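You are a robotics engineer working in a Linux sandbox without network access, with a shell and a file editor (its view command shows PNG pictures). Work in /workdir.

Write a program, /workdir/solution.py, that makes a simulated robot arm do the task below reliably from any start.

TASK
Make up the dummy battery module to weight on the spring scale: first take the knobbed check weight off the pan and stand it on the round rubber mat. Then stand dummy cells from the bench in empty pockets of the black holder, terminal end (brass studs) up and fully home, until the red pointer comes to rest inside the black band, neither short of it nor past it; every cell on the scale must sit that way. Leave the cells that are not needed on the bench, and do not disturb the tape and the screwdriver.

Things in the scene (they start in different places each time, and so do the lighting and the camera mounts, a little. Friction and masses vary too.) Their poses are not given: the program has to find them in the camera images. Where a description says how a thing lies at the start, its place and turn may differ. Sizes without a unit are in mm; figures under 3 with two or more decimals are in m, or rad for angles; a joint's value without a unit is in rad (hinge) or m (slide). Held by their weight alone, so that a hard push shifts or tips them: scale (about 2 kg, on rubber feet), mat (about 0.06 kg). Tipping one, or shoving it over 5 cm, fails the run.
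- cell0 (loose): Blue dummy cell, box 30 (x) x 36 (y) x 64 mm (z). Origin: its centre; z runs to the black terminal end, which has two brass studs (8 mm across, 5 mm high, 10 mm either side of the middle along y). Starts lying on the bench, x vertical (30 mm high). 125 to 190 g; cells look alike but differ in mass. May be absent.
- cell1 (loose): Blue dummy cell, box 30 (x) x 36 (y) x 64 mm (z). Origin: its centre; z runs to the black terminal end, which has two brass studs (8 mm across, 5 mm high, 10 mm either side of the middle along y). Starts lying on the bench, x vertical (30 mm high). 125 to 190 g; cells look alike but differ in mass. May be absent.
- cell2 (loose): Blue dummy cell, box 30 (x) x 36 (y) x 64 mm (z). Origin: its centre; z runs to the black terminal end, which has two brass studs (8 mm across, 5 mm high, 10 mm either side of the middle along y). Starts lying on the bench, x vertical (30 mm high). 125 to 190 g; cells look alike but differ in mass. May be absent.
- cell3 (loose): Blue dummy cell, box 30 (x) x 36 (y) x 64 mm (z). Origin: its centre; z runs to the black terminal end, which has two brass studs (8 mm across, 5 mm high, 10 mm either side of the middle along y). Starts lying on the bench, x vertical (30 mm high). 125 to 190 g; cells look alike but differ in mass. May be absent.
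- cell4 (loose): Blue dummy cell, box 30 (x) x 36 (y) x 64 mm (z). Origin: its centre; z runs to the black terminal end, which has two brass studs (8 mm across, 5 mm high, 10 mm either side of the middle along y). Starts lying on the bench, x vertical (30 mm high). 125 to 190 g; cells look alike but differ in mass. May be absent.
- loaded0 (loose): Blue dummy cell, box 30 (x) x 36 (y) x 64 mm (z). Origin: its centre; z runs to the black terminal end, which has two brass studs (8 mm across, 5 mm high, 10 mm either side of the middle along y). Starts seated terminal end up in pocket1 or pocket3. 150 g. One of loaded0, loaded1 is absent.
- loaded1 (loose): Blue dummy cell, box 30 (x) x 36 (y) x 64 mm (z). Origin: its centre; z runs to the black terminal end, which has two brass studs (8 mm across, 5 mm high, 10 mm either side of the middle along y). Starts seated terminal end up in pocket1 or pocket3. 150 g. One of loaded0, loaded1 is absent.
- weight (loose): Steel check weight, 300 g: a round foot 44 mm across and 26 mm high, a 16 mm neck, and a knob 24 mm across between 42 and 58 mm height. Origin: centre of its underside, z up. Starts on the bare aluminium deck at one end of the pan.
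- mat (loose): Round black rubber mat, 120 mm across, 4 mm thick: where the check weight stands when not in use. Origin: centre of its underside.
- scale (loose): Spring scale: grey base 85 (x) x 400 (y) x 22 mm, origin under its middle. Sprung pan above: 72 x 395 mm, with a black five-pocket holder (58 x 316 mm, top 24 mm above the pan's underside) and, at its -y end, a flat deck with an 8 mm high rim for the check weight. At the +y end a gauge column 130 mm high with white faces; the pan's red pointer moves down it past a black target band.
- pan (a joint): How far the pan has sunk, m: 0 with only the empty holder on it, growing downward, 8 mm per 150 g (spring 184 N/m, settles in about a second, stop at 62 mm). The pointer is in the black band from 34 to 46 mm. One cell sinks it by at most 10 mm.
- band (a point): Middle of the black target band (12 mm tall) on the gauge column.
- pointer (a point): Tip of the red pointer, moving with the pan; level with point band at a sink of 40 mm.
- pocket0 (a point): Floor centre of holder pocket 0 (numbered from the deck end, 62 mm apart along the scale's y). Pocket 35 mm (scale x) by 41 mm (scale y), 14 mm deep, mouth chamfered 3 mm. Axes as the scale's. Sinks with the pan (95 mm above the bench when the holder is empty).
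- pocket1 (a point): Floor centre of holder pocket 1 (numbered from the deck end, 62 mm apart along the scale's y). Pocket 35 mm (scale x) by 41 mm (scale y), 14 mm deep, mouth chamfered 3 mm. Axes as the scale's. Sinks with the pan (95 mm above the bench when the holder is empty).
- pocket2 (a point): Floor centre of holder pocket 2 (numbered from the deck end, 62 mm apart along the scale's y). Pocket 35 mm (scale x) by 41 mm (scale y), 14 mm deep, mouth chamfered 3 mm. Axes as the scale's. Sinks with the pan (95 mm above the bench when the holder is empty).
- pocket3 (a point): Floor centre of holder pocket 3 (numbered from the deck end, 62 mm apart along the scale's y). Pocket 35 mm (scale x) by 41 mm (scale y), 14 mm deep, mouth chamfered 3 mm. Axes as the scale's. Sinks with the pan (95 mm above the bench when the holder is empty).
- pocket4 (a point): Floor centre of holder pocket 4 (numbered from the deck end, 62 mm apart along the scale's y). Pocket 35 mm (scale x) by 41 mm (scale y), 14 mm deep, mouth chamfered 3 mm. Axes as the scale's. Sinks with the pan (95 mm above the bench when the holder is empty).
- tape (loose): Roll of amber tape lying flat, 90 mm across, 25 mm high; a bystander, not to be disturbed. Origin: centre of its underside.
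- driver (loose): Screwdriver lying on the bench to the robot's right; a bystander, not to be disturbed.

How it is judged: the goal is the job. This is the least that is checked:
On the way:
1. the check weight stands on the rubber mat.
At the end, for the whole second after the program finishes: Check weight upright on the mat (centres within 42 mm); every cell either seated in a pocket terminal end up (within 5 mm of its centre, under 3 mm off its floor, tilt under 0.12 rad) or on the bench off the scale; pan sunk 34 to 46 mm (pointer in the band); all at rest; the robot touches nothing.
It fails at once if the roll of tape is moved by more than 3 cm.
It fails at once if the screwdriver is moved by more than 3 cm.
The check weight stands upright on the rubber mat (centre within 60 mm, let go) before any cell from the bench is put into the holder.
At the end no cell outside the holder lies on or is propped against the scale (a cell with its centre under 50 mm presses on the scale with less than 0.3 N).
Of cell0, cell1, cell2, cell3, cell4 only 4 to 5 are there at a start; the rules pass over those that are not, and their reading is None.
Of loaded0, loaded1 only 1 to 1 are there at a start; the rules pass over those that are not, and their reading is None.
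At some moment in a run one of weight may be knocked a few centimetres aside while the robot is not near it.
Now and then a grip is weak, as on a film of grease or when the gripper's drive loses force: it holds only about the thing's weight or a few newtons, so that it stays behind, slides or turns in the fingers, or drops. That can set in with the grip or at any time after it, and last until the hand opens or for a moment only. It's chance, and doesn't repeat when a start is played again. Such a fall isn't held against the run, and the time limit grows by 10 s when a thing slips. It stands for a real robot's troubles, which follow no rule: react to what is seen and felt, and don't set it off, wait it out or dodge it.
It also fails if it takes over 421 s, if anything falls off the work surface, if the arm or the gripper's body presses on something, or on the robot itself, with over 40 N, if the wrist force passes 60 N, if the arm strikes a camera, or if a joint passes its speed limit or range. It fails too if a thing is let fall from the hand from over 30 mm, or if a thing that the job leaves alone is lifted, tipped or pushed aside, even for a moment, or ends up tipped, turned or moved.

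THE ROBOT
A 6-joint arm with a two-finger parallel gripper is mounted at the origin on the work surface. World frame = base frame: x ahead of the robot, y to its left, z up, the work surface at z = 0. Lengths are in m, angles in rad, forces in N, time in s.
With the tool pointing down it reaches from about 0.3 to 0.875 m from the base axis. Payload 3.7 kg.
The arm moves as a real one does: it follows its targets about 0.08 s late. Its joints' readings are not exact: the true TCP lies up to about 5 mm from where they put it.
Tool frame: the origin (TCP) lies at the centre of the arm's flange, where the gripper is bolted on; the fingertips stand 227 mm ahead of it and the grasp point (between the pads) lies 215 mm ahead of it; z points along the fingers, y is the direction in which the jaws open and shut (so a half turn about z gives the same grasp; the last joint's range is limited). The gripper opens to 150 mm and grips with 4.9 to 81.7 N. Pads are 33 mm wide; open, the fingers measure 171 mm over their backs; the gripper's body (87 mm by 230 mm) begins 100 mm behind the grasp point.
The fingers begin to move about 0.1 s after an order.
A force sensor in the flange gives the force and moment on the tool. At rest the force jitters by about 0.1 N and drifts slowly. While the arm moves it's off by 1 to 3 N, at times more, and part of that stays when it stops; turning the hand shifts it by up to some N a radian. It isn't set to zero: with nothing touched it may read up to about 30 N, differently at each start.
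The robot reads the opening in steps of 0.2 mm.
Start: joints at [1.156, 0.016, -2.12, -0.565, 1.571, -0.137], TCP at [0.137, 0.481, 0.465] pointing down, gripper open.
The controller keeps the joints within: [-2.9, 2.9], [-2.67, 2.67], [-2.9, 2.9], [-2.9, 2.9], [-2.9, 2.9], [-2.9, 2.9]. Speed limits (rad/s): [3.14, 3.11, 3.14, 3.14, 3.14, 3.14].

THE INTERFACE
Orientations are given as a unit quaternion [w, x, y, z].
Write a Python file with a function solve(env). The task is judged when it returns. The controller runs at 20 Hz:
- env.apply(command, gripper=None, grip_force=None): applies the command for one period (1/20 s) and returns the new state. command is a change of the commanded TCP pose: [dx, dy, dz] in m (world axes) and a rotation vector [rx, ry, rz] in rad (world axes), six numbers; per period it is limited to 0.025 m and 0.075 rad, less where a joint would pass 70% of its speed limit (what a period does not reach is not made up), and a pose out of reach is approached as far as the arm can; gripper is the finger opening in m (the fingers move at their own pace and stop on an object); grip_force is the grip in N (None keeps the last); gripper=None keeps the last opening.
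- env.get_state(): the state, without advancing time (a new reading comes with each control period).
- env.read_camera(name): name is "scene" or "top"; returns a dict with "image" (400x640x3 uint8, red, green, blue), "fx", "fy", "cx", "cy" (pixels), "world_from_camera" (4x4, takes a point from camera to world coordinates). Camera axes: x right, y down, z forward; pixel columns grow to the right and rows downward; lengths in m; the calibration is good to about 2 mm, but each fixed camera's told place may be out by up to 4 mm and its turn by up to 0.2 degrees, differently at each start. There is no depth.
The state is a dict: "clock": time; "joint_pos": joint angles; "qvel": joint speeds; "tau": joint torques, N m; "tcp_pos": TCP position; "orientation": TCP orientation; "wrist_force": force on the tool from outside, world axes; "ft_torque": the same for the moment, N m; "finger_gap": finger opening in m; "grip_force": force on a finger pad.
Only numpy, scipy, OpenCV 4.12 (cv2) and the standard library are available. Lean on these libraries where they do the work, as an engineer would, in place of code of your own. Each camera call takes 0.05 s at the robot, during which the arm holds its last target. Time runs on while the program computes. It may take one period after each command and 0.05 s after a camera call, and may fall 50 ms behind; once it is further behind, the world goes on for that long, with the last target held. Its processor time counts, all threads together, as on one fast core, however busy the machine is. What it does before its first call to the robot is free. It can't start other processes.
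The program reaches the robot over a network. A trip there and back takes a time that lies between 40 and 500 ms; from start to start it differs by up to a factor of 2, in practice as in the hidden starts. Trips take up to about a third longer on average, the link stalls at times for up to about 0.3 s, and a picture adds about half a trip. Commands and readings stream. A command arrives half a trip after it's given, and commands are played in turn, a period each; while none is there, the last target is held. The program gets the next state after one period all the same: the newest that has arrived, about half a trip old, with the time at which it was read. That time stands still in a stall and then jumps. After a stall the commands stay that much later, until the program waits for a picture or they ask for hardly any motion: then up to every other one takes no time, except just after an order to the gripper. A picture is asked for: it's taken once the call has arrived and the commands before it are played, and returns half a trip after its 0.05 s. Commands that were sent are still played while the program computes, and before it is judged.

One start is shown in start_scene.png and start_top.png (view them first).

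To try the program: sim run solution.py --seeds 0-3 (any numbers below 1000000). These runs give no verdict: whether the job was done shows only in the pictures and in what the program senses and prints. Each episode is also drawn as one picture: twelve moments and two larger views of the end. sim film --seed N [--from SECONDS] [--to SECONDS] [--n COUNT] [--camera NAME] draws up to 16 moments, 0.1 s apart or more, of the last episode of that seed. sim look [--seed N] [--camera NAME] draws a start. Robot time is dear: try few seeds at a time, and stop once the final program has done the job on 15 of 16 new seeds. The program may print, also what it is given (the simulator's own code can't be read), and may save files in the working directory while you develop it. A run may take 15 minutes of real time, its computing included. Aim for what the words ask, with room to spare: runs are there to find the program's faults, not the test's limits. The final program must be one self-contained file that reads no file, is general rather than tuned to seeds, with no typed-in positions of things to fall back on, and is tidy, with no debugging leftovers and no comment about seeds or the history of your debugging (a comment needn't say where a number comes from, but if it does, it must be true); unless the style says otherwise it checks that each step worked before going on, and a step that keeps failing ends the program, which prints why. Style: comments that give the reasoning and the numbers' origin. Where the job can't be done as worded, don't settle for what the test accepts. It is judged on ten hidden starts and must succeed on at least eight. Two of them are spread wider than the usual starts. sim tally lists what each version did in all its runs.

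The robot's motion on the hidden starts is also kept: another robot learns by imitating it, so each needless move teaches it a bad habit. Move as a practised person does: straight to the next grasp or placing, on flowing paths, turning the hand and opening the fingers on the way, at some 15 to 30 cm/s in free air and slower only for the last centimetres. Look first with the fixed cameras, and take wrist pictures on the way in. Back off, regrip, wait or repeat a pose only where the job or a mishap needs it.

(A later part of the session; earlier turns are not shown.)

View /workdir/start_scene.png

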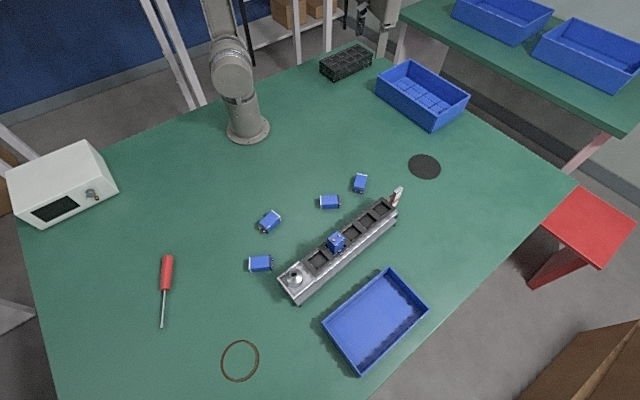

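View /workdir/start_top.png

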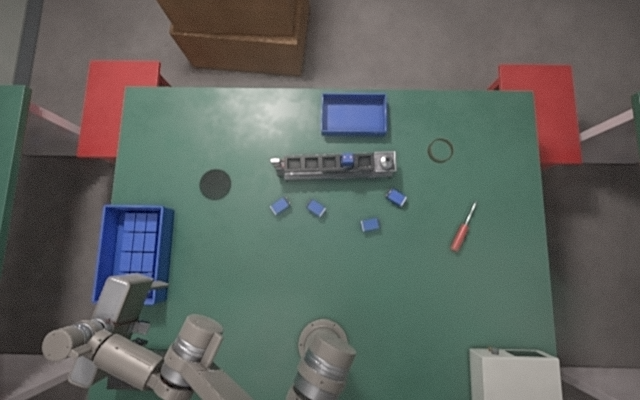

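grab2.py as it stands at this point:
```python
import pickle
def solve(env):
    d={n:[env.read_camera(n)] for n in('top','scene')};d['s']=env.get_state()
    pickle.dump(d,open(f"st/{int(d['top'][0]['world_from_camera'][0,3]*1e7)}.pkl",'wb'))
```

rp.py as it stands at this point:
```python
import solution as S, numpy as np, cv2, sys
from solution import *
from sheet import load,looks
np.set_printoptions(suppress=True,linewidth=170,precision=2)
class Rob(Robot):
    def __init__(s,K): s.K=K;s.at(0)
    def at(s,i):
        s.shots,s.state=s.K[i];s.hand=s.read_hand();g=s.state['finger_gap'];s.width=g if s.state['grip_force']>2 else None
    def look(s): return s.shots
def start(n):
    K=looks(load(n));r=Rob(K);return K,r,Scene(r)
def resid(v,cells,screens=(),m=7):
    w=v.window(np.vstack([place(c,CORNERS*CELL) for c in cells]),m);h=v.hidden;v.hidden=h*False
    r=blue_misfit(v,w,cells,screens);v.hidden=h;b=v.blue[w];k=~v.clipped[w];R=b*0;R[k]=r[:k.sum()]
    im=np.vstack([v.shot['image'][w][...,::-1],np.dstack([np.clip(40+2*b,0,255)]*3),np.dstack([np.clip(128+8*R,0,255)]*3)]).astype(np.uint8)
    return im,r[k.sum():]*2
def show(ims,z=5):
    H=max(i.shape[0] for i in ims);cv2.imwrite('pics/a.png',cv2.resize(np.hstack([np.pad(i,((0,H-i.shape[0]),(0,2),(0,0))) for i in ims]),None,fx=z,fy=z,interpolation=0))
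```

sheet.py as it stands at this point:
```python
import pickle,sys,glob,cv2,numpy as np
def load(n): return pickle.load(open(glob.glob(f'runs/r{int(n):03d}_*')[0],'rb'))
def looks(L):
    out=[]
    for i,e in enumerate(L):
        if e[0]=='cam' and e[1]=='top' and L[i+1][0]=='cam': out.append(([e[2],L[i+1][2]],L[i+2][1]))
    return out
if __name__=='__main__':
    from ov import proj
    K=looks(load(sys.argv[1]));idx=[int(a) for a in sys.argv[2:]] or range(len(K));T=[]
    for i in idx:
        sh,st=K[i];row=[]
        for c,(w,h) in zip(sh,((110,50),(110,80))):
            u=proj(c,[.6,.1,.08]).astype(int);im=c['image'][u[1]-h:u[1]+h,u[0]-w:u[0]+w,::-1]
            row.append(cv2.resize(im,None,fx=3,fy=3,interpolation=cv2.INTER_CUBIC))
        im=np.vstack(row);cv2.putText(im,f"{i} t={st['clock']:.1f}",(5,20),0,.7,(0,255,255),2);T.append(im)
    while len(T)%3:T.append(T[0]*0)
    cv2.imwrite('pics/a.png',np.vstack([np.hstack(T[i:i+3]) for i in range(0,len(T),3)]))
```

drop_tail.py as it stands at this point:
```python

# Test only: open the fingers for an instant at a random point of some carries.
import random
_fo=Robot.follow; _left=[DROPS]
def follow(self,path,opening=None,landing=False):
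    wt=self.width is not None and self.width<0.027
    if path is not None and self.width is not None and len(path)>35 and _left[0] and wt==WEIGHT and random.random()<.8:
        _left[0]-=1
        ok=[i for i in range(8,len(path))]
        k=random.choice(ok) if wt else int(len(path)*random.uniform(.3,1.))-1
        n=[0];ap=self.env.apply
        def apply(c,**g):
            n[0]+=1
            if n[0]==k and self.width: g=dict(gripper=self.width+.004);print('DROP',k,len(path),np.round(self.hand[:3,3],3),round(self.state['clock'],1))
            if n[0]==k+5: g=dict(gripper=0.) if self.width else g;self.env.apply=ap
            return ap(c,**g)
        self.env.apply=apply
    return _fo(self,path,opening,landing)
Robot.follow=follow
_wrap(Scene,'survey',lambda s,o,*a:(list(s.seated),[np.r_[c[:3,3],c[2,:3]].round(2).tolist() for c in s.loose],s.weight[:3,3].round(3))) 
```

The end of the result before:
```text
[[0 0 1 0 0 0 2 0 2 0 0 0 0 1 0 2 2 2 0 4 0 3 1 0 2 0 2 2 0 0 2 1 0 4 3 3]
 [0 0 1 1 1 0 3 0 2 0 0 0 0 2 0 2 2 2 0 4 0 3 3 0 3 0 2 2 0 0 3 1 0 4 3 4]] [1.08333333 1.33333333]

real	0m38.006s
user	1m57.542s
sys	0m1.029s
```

```bash
cd /workdir && mkdir -p st1 && mv st/* st1/ && sim run grab2.py --seeds 124-159 | tail -1; python3 t34.py | cut -c1-150
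```

```text
36 run
0 mat 0.92 scale 0.91 d [0. 6.] -0.003 w 0.65 [  -5. -196.] cells [0.04 0.06 0.05 0.05] term 113.0 8
       [(45, 60), (45, 60), (45, 60), (45, 60), (0, 60), (45, 60)] 49.5
1 mat 0.9 scale 0.92 d [6. 3.] -0.003 w 0.51 [  -5. -196.] cells [0.04 0.07 0.04 0.05 0.04] term 164.0 8
       [(45, 60), (45, 60), (38, 60), (45, 60)] 41.8
2 mat 0.88 scale 0.93 d [-0. -2.] -0.003 w 0.52 [   8. -199.] cells [0.04 0.05 0.06 0.04] term 178.0 7
       [(45, 60), (45, 60), (35, 60), (45, 60), (41, 60)] 45.1
3 mat 0.9 scale 0.9 d [ 2. -1.] -0.007 w 0.39 [  10. -200.] cells [0.04 0.06 0.03 0.05] term 111.0 6
       [(45, 60), (15, 60), (45, 60), (30, 60), (45, 60), (41, 60)] 47.8
4 mat 0.93 scale 0.91 d [ 5. -6.] -0.011 w 0.58 [  -1. -196.] cells [0.06 0.04 0.03 0.04 0.04] term 113.0 7
       [(45, 60), (45, 60), (30, 60), (45, 60), (45, 60)] 44.1
5 mat 0.91 scale 0.9 d [-2. -4.] 0.001 w 0.56 [  -8. -193.] cells [0.04 0.06 0.05 0.07 0.04] term 165.0 8
       [(45, 60), (45, 60), (45, 60), (45, 60)] 39.9
6 mat 0.91 scale 0.89 d [-3. -0.] -0.001 w 0.6 [   2. -200.] cells [0.03 0.03 0.05 0.03] term 132.0 7
       [(45, 60), (45, 60), (45, 60), (45, 60), (15, 60), (49, 60)] 50.5
7 mat 0.92 scale 0.91 d [7. 1.] -0.009 w 0.6 [  -3. -194.] cells [0.08 0.07 0.06 0.05 0.04] term 155.0 6
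       [(45, 60), (45, 60), (45, 60), (15, 60), (49, 60), (15, 60), (54, 60)] 61.0
8 mat 0.86 scale 0.93 d [-4.  1.] -0.003 w 0.68 [   2. -195.] cells [0.04 0.04 0.04 0.04] term 138.0 8
       [(45, 60), (45, 60), (0, 60), (45, 60), (0, 60), (49, 60)] 48.3
9 mat 0.9 scale 0.92 d [-5. -3.] -0.002 w 0.63 [   5. -197.] cells [0.04 0.03 0.04 0.04 0.03] term 137.0 8
       [(45, 60), (38, 60), (45, 60), (45, 60)] 42.1
10 mat 0.91 scale 0.88 d [ 1. -4.] 0.003 w 0.56 [   1. -197.] cells [0.05 0.04 0.04 0.05 0.06] term 143.0 8
       [(15, 60), (45, 60), (45, 60), (45, 60), (0, 60), (49, 60), (0, 60), (49, 60)] 58.1
11 mat 0.92 scale 0.88 d [-6.  5.] 0.005 w 0.46 [   3. -196.] cells [0.08 0.06 0.06 0.05 0.08] term 136.0 8
       [(45, 60), (45, 60), (15, 60), (49, 60), (0, 60), (54, 60)] 53.6
12 mat 0.92 scale 0.93 d [-4.  1.] -0.004 w 0.57 [  -4. -198.] cells [0.04 0.04 0.05 0.04] term 167.0 8
       [(41, 60), (45, 60), (45, 60), (0, 60), (45, 60)] 43.7
13 mat 0.93 scale 0.92 d [11. -2.] -0.002 w 0.57 [  -4. -197.] cells [0.06 0.06 0.05 0.03 0.06] term 176.0 7
       [(45, 60), (45, 60), (38, 60), (0, 60), (45, 60)] 43.8
14 mat 0.92 scale 0.95 d [-0.  7.] -0.01 w 0.48 [   1. -200.] cells [0.04 0.05 0.05 0.04] term 151.0 6
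       [(0, 60), (45, 60), (38, 60), (0, 60), (45, 60), (0, 60), (45, 60)] 53.9
15 mat 0.93 scale 0.92 d [-2. -1.] -0.004 w 0.5 [   1. -198.] cells [0.03 0.04 0.04 0.05 0.04] term 138.0 7
       [(45, 54), (0, 60), (45, 60), (15, 60), (45, 60), (0, 60), (49, 60)] 55.4
16 mat 0.92 scale 0.9 d [-0.  1.] -0.001 w 0.59 [  -3. -195.] cells [0.08 0.05 0.04 0.07] term 125.0 7
       [(45, 60), (15, 93), (45, 60), (0, 60), (41, 60), (0, 60), (45, 60)] 52.1
17 mat 0.9 scale 0.92 d [3. 2.] -0.002 w 0.62 [  -7. -200.] cells [0.05 0.05 0.05 0.06] term 82.0 7
       [(45, 60), (45, 60), (45, 60), (0, 60), (45, 60)] 45.5
18 mat 0.9 scale 0.93 d [-4. -1.] -0.006 w 0.57 [   2. -196.] cells [0.04 0.04 0.08 0.04] term 133.0 7
       [(45, 60), (0, 60), (49, 60), (45, 60), (54, 60), (15, 60), (54, 60)] 65.6
19 mat 0.95 scale 0.92 d [ 0. -2.] -0.009 w 0.61 [   5. -195.] cells [0.04 0.03 0.05 0.05] term 94.0 6
       [(15, 60), (45, 60), (0, 60), (45, 60), (0, 60), (45, 60), (0, 60), (49, 60)] 57.7
20 mat 0.95 scale 0.92 d [-1.  2.] -0.006 w 0.44 [  -6. -198.] cells [0.04 0.06 0.05 0.05] term 118.0 6
       [(45, 60), (45, 60), (45, 60), (45, 60)] 39.6
21 mat 0.92 scale 0.91 d [8. 0.] -0.003 w 0.59 [  -0. -194.] cells [0.04 0.05 0.05 0.1 ] term 135.0 6
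       [(45, 60), (38, 60), (38, 60), (45, 60)] 39.7
22 mat 0.88 scale 0.92 d [ 1. -4.] -0.004 w 0.71 [  -3. -195.] cells [0.03 0.04 0.06 0.05] term 151.0 6
       [(38, 60), (45, 60), (0, 60), (45, 60), (0, 60), (45, 60)] 48.1
23 mat 0.91 scale 0.91 d [ 1. -2.] -0.002 w 0.58 [   1. -194.] cells [0.03 0.05 0.03 0.04] term 119.0 6
       [(45, 60), (45, 60), (0, 60), (45, 60), (0, 60), (45, 60)] 51.0
24 mat 0.92 scale 0.9 d [ 4. -1.] 0.005 w 0.54 [  -5. -194.] cells [0.05 0.04 0.05 0.06] term 156.0 7
       [(45, 60), (0, 60), (35, 60), (0, 60), (45, 60), (41, 60)] 47.8
25 mat 0.91 scale 0.84 d [-0. -4.] -0.006 w 0.64 [  -7. -199.] cells [0.04 0.07 0.03 0.04] term 156.0 7
       [(45, 60), (35, 60), (45, 60), (30, 60), (38, 60)] 43.9
26 mat 0.92 scale 0.85 d [ 2. -1.] -0.002 w 0.62 [   0. -200.] cells [0.05 0.04 0.04 0.05 0.05] term 170.0 8
       [(45, 60), (45, 60), (45, 60), (45, 60)] 41.0
27 mat 0.89 scale 0.92 d [0. 3.] -0.003 w 0.6 [  -7. -195.] cells [0.07 0.08 0.09 0.07 0.09] term 134.0 7
       [(45, 60), (45, 60), (35, 60), (41, 60)] 41.0
28 mat 0.91 scale 0.91 d [ 3. -5.] -0.005 w 0.51 [   5. -193.] cells [0.06 0.05 0.03 0.03] term 128.0 12
       [(41, 60), (15, 60), (45, 60), (0, 60), (49, 60), (15, 60), (49, 60)] 57.9
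29 mat 0.94 scale 0.92 d [-1.  2.] -0.006 w 0.54 [  -4. -197.] cells [0.07 0.07 0.04 0.03] term 149.0 6
       [(45, 60), (45, 54), (38, 60), (45, 60)] 40.9
30 mat 0.9 scale 0.91 d [9. 5.] -0.008 w 0.67 [  -2. -197.] cells [0.1  0.05 0.1  0.06] term 149.0 7
       [(45, 60), (45, 60), (35, 60), (45, 60)] 40.1
31 mat 0.94 scale 0.89 d [ 1. -3.] -0.002 w 0.59 [  -0. -199.] cells [0.07 0.07 0.06 0.07 0.05] term 130.0 7
       [(45, 60), (45, 60), (38, 60), (45, 60)] 43.3
32 mat 0.91 scale 0.93 d [ 2. -2.] -0.003 w 0.6 [  -3. -197.] cells [0.06 0.05 0.07 0.06] term 122.0 7
       [(45, 60), (0, 60), (45, 60), (38, 60), (41, 60)] 45.3
33 mat 0.93 scale 0.9 d [-8.  7.] -0.004 w 0.53 [   6. -199.] cells [0.05 0.04 0.05 0.04] term 153.0 6
       [(45, 60), (45, 60), (45, 60), (45, 60)] 44.1
34 mat 0.93 scale 0.92 d [-1. -5.] -0.007 w 0.47 [   6. -200.] cells [0.07 0.05 0.07 0.08] term 143.0 6
       [(45, 60), (45, 60), (45, 60), (0, 60), (41, 60)] 43.7
35 mat 0.93 scale 0.86 d [ 0. -6.] -0.003 w 0.52 [  -5. -193.] cells [0.04 0.07 0.05 0.06 0.05] term 131.0 8
       [(30, 60), (45, 60), (30, 60), (45, 60), (0, 60), (45, 60), (0, 60), (49, 60)] 60.0
```

View /workdir/pics/s2.png

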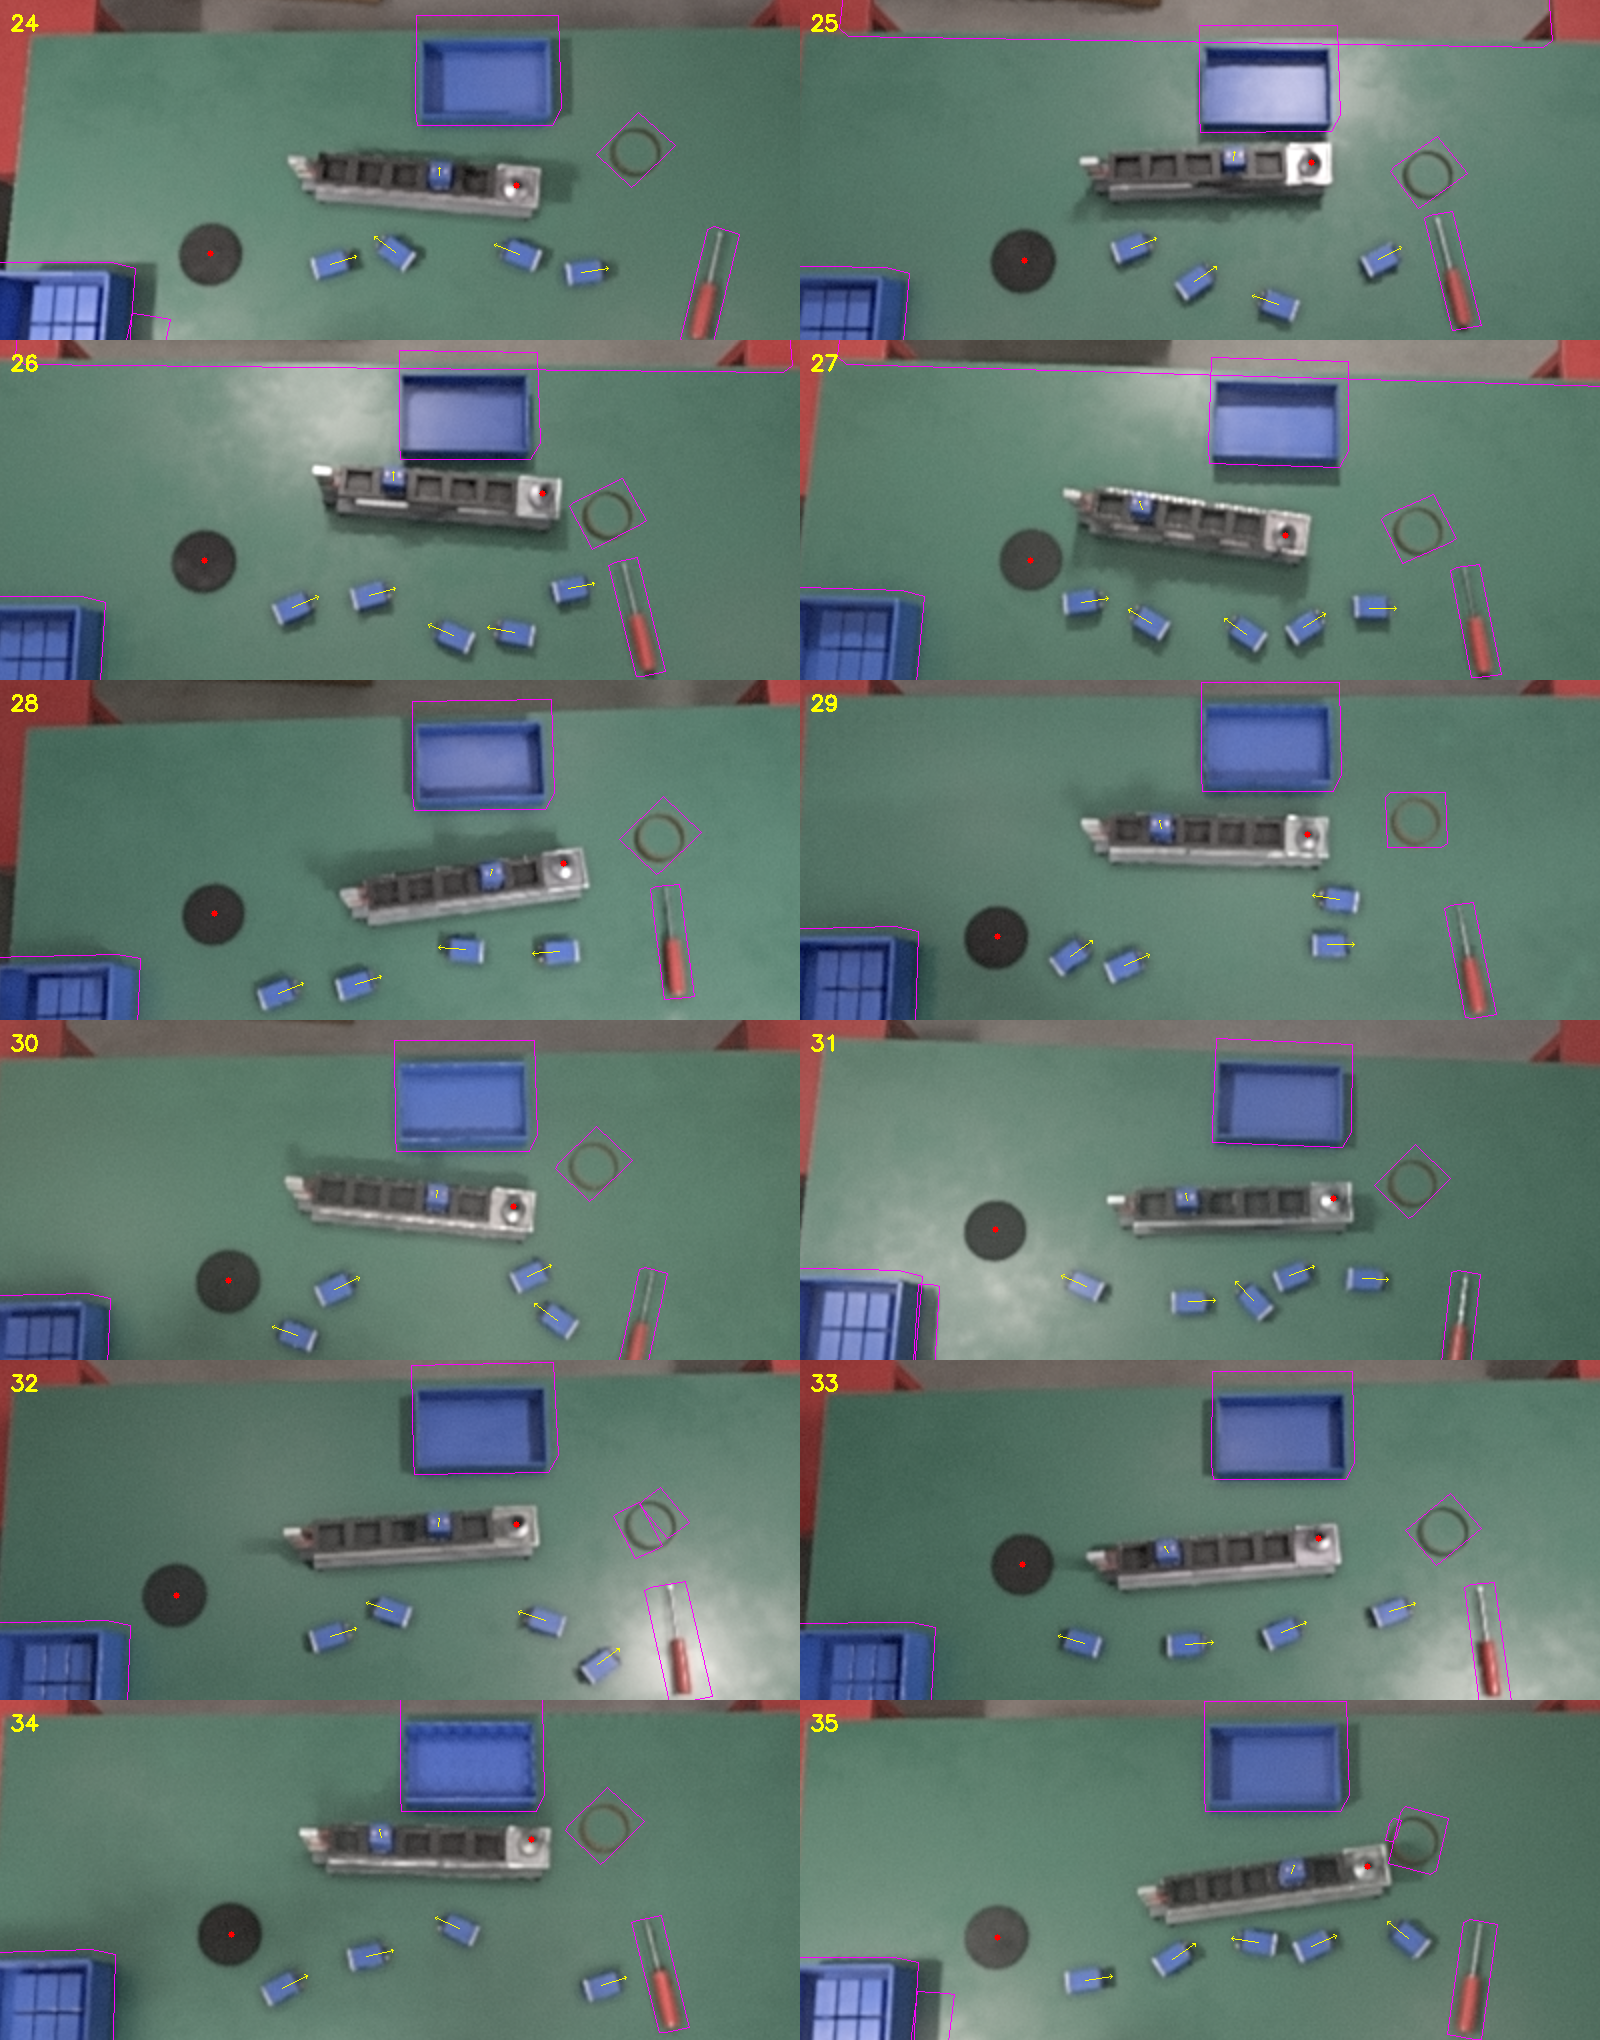

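```bash
cd /workdir && (cat solution.py devtail.py; echo "BAND=(.024,.036);ENOUGH=.030") > over.py; sim run over.py --seeds 22 | grep -v "^     "; sed 's/int(len(path)\*random.uniform(.3,1.))-1/len(path)-random.randint(6,16)/; s/random.random()<.8/not landing and random.random()<.6/' drop_tail.py > late_tail.py; (cat solution.py devtail.py; echo "DROPS=1;WEIGHT=False"; cat late_tail.py) > late.py; sim run late.py --seeds 27-29 | grep -v "check_weight\|read_pan"
```

```text
seed 22: ran (61.41 s, 2.28 s of it while the program computed)
  peaks (forces smoothed over 0.04 s; joint_speed as a share of its limit): {'wrist_N': 7.02, 'joint_speed': 0.48}
  printed:
    Pocket 0 filled; the pan has sunk 17.9 mm.
    Pocket 2 filled; the pan has sunk 26.6 mm.
    Mishap: the load slipped from the fingers.
    Pocket 4 filled; the pan has sunk 37.2 mm.
    Stopped: the pointer is past the band, and the last cell cannot be taken out.
    runs/r024_31159.pkl
seed 22 drawn, picture: /workdir/pics/film_99_22.png
1 run
seed 27: ran (87.73 s, 2.1 s of it while the program computed)
  peaks (forces smoothed over 0.04 s; joint_speed as a share of its limit): {'wrist_N': 8.1, 'joint_speed': 0.48}
  printed:
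    DROP 58 65 [0.592 0.122 0.174] 21.2
    Mishap: the cell slipped from the fingers.
         survey ([1], [[0.71, 0.12, 0.02, -1.0, 0.0, 0.0], [0.47, 0.26, 0.02, 1.0, 0.0, -0.0], [0.45, -0.14, 0.02, -1.0, 0.0, 0.0], [0.42, -0.0, 0.02, -1.0, 0.0, 0.0], [0.42, 0.12, 0.02, -1.0, 0.0, 0.0]], array([0.536, 0.454, 0.004]))
         held_cell (37.1, 1, [5.5, 3.4, 0.9, -2.9, 3.1, -7.7], np.float64(0.103), 'corr', [4.7, -3.5, -0.3])
         is_seated (np.True_, [0.4, -0.2, 0.9, -8.9, -11.6], np.float64(0.074))
    Pocket 0 filled; the pan has sunk 14.9 mm.
         held_cell (49.4, 1, [2.1, 2.7, 2.9, -2.6, 3.0, -10.2], np.float64(0.088), 'corr', [4.0, -2.8, -3.8])
         is_seated (np.True_, [0.0, 0.2, -0.2, 7.1, -3.8], np.float64(0.08))
    Pocket 3 filled; the pan has sunk 21.8 mm.
         held_cell (62.0, 1, [3.0, 3.3, 1.0, -3.2, 4.8, -5.4], np.float64(0.096), 'corr', [4.5, -3.4, -2.9])
         is_seated (np.True_, [0.4, 0.1, -0.1, -12.9, -26.1], np.float64(0.085))
    Pocket 4 filled; the pan has sunk 31.2 mm.
    Moving a cell to a clearer place on the bench.
         held_cell (82.0, 1, [5.7, 3.1, 3.0, -1.8, 0.6, 9.3], np.float64(0.112), 'corr', [5.6, -3.2, 1.2])
         is_seated (np.True_, [-0.1, 0.4, 0.1, 17.6, -2.0], np.float64(0.077))
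    Pocket 2 filled; the pan has sunk 41.0 mm.
    Done: the check weight is on the mat, and 5 cells sink the pan 41.0 mm (band: 34 to 46 mm).
    runs/r025_31587.pkl
seed 28: ran (82.74 s, 2.19 s of it while the program computed)
  peaks (forces smoothed over 0.04 s; joint_speed as a share of its limit): {'wrist_N': 7.09, 'joint_speed': 0.48}
  printed:
    DROP 57 63 [ 0.575 -0.109  0.171] 21.0
    Mishap: the cell slipped from the fingers.
         survey ([3], [[0.71, -0.13, 0.02, -1.0, 0.0, 0.0], [0.47, -0.01, 0.02, 1.0, 0.0, -0.0], [0.45, 0.27, 0.02, 1.0, 0.0, -0.0], [0.42, -0.14, 0.02, -1.0, 0.0, 0.0], [0.4, 0.13, 0.02, 1.0, 0.0, -0.0]], array([0.557, 0.342, 0.004]))
    Mishap: the load slipped from the fingers.
         survey ([3], [[0.71, -0.13, 0.02, -1.0, 0.0, 0.0], [0.47, -0.01, 0.02, 1.0, 0.0, -0.0], [0.45, 0.27, 0.02, 1.0, 0.0, -0.0], [0.42, -0.14, 0.02, -1.0, 0.0, 0.0], [0.4, 0.13, 0.02, 1.0, 0.0, -0.0]], array([0.557, 0.342, 0.004]))
         held_cell (50.1, 1, [1.4, 0.2, -1.9, 0.4, 3.6, -0.8], np.float64(0.097), 'corr', [2.8, -0.4, 1.0])
         is_seated (np.True_, [0.9, -0.3, 1.0, -7.8, -21.6], np.float64(0.105))
    Pocket 4 filled; the pan has sunk 17.3 mm.
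         held_cell (63.0, 1, [3.9, -0.3, -2.0, -1.5, 1.8, -0.7], np.float64(0.092), 'corr', [1.8, 0.1, 2.8])
         is_seated (np.True_, [0.2, 0.1, 0.1, 3.1, -12.4], np.float64(0.076))
    Pocket 2 filled; the pan has sunk 25.6 mm.
         held_cell (76.3, 1, [6.3, -0.1, -1.8, -2.7, 0.6, -5.9], np.float64(0.088), 'corr', [2.0, -0.1, 4.2])
         is_seated (np.True_, [0.7, -0.6, 1.6, -20.8, -3.3], np.float64(0.069))
    Pocket 0 filled; the pan has sunk 35.5 mm.
    Done: the check weight is on the mat, and 4 cells sink the pan 35.5 mm (band: 34 to 46 mm).
    runs/r026_33851.pkl
seed 29: ran (108.03 s, 13.63 s of it while the program computed)
  peaks (forces smoothed over 0.04 s; joint_speed as a share of its limit): {'wrist_N': 8.39, 'joint_speed': 0.48}
  printed:
    DROP 59 69 [0.529 0.087 0.18 ] 19.8
    Mishap: the cell slipped from the fingers.
         survey ([1], [[0.51, 0.12, 0.02, -0.0, 1.0, 0.0], [0.44, 0.07, 0.02, 1.0, 0.0, -0.0], [0.43, -0.04, 0.02, 1.0, 0.0, -0.0], [0.42, -0.14, 0.02, 1.0, 0.0, -0.0]], array([0.465, 0.338, 0.004]))
    Moving a cell to a clearer place on the bench.
         held_cell (40.9, 1, [7.4, 3.8, -0.8, -2.7, 3.8, -9.9], np.float64(0.1), 'corr', [5.4, -4.1, 1.9])
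         is_seated (np.True_, [0.3, -0.1, 0.8, 1.4, 3.1], np.float64(0.078))
    Pocket 4 filled; the pan has sunk 14.5 mm.
    Moving a cell to a clearer place on the bench.
         held_cell (57.0, 1, [5.2, 2.7, 0.6, -6.4, 4.5, -8.2], np.float64(0.091), 'corr', [2.8, -2.7, -3.6])
         is_seated (np.True_, [-0.7, 0.3, -1.3, 8.7, 14.6], np.float64(0.086))
    Pocket 0 filled; the pan has sunk 21.4 mm.
    Moving a cell to a clearer place on the bench.
         held_cell (84.4, 1, [5.1, 3.6, -0.3, -4.0, 4.8, 7.1], np.float64(0.082), 'corr', [4.1, -3.4, -1.2])
         is_seated (np.True_, [0.2, -0.0, -0.1, 2.3, -9.3], np.float64(0.078))
    Pocket 2 filled; the pan has sunk 28.7 mm.
    Mishap: none of the cells left on the bench can be grasped.
         is_seated (np.False_, [-0.5, 2.7, 2.1, 199.2, 22.3], np.float64(0.511))
         is_seated (np.True_, [-0.1, 0.6, -0.6, 11.8, 7.4], np.float64(0.086))
         is_seated (np.True_, [0.6, 0.1, -0.3, 1.2, -11.7], np.float64(0.078))
         survey ([1, 0, 2], [[0.58, 0.09, 0.1, -0.05, -0.12, -0.99], [0.51, 0.12, 0.02, -0.0, 1.0, 0.0]], array([0.46 , 0.34 , 0.004]))
    Mishap: a fallen cell lies on the scale where the hand cannot take it.
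         is_seated (np.True_, [-0.2, 0.6, -0.7, 11.8, 7.0], np.float64(0.087))
         is_seated (np.True_, [0.5, 0.1, -0.4, 1.1, -12.2], np.float64(0.078))
         is_seated (np.False_, [-0.7, 2.7, 1.3, 198.5, 10.1], np.float64(0.511))
         survey ([1, 0, 2], [[0.58, 0.09, 0.1, -0.05, -0.08, -1.0], [0.51, 0.12, 0.02, -0.0, 1.0, 0.0]], array([0.46 , 0.34 , 0.004]))
    Mishap: a fallen cell lies on the scale where the hand cannot take it.
         is_seated (np.True_, [-0.0, 0.5, -0.5, 11.2, 5.2], np.float64(0.085))
         is_seated (np.True_, [0.6, 0.1, -0.3, -0.5, -13.9], np.float64(0.078))
         is_seated (np.False_, [-0.7, 2.3, 1.8, 208.4, 18.4], np.float64(0.51))
         survey ([1, 0, 2], [[0.58, 0.09, 0.1, -0.05, -0.13, -0.99], [0.51, 0.12, 0.02, -0.0, 1.0, 0.0]], array([0.46 , 0.34 , 0.004]))
    Mishap: a fallen cell lies on the scale where the hand cannot take it.
         is_seated (np.True_, [-0.1, 0.6, -0.7, 12.1, 6.2], np.float64(0.085))
         is_seated (np.True_, [0.4, 0.2, -0.6, 2.4, -11.4], np.float64(0.078))
         is_seated (np.False_, [-0.3, 2.4, 1.9, 194.8, 5.5], np.float64(0.512))
         survey ([1, 0, 2], [[0.58, 0.09, 0.1, -0.04, -0.07, -1.0], [0.51, 0.12, 0.02, -0.0, 1.0, 0.0]], array([0.46 , 0.34 , 0.004]))
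    Mishap: a fallen cell lies on the scale where the hand cannot take it.
    Stopped: five tries in a row failed, the last because a fallen cell lies on the scale where the hand cannot take it.
    runs/r027_34079.pkl
seed 27 drawn, picture: /workdir/pics/film_102_27.png
seed 28 drawn, picture: /workdir/pics/film_102_28.png
seed 29 drawn, picture: /workdir/pics/film_102_29.png
3 run
```

View /workdir/pics/film_102_29.png

```bash
cd /workdir && python3 -c "
from rp import *
K=looks(load(27));print([(i,round(st['clock']),round(st['finger_gap']*1e3),round(st['joint_pos'][0],1)) for i,(s,st) in enumerate(K)])"; python3 sheet.py 27 4 5 6 8 10 11
```

View /workdir/pics/a.png

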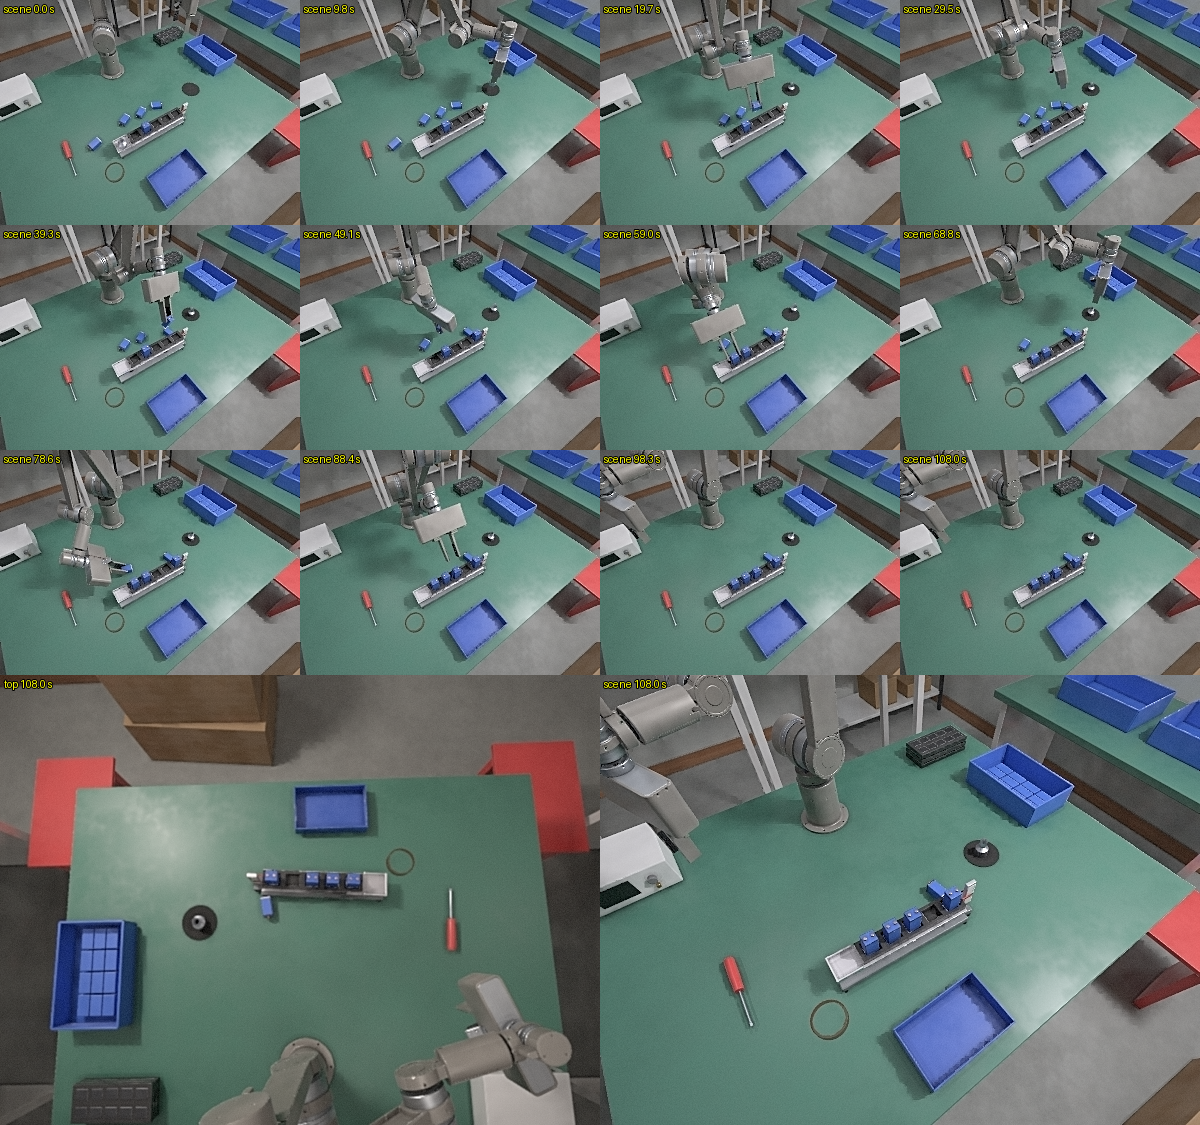

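```text
[(0, 1, 150, np.float64(1.2)), (1, 13, 48, np.float64(0.5)), (2, 21, 1, np.float64(0.1)), (3, 23, 1, np.float64(0.1)), (4, 26, 1, np.float64(1.0)), (5, 41, 36, np.float64(0.1)), (6, 45, 46, np.float64(0.1)), (7, 57, 36, np.float64(-0.5)), (8, 61, 46, np.float64(-0.6)), (9, 69, 48, np.float64(0.5)), (10, 84, 36, np.float64(-0.2)), (11, 88, 46, np.float64(-0.2)), (12, 92, 46, np.float64(-1.3)), (13, 96, 46, np.float64(-1.3)), (14, 100, 46, np.float64(-1.3)), (15, 104, 46, np.float64(-1.3))]
```

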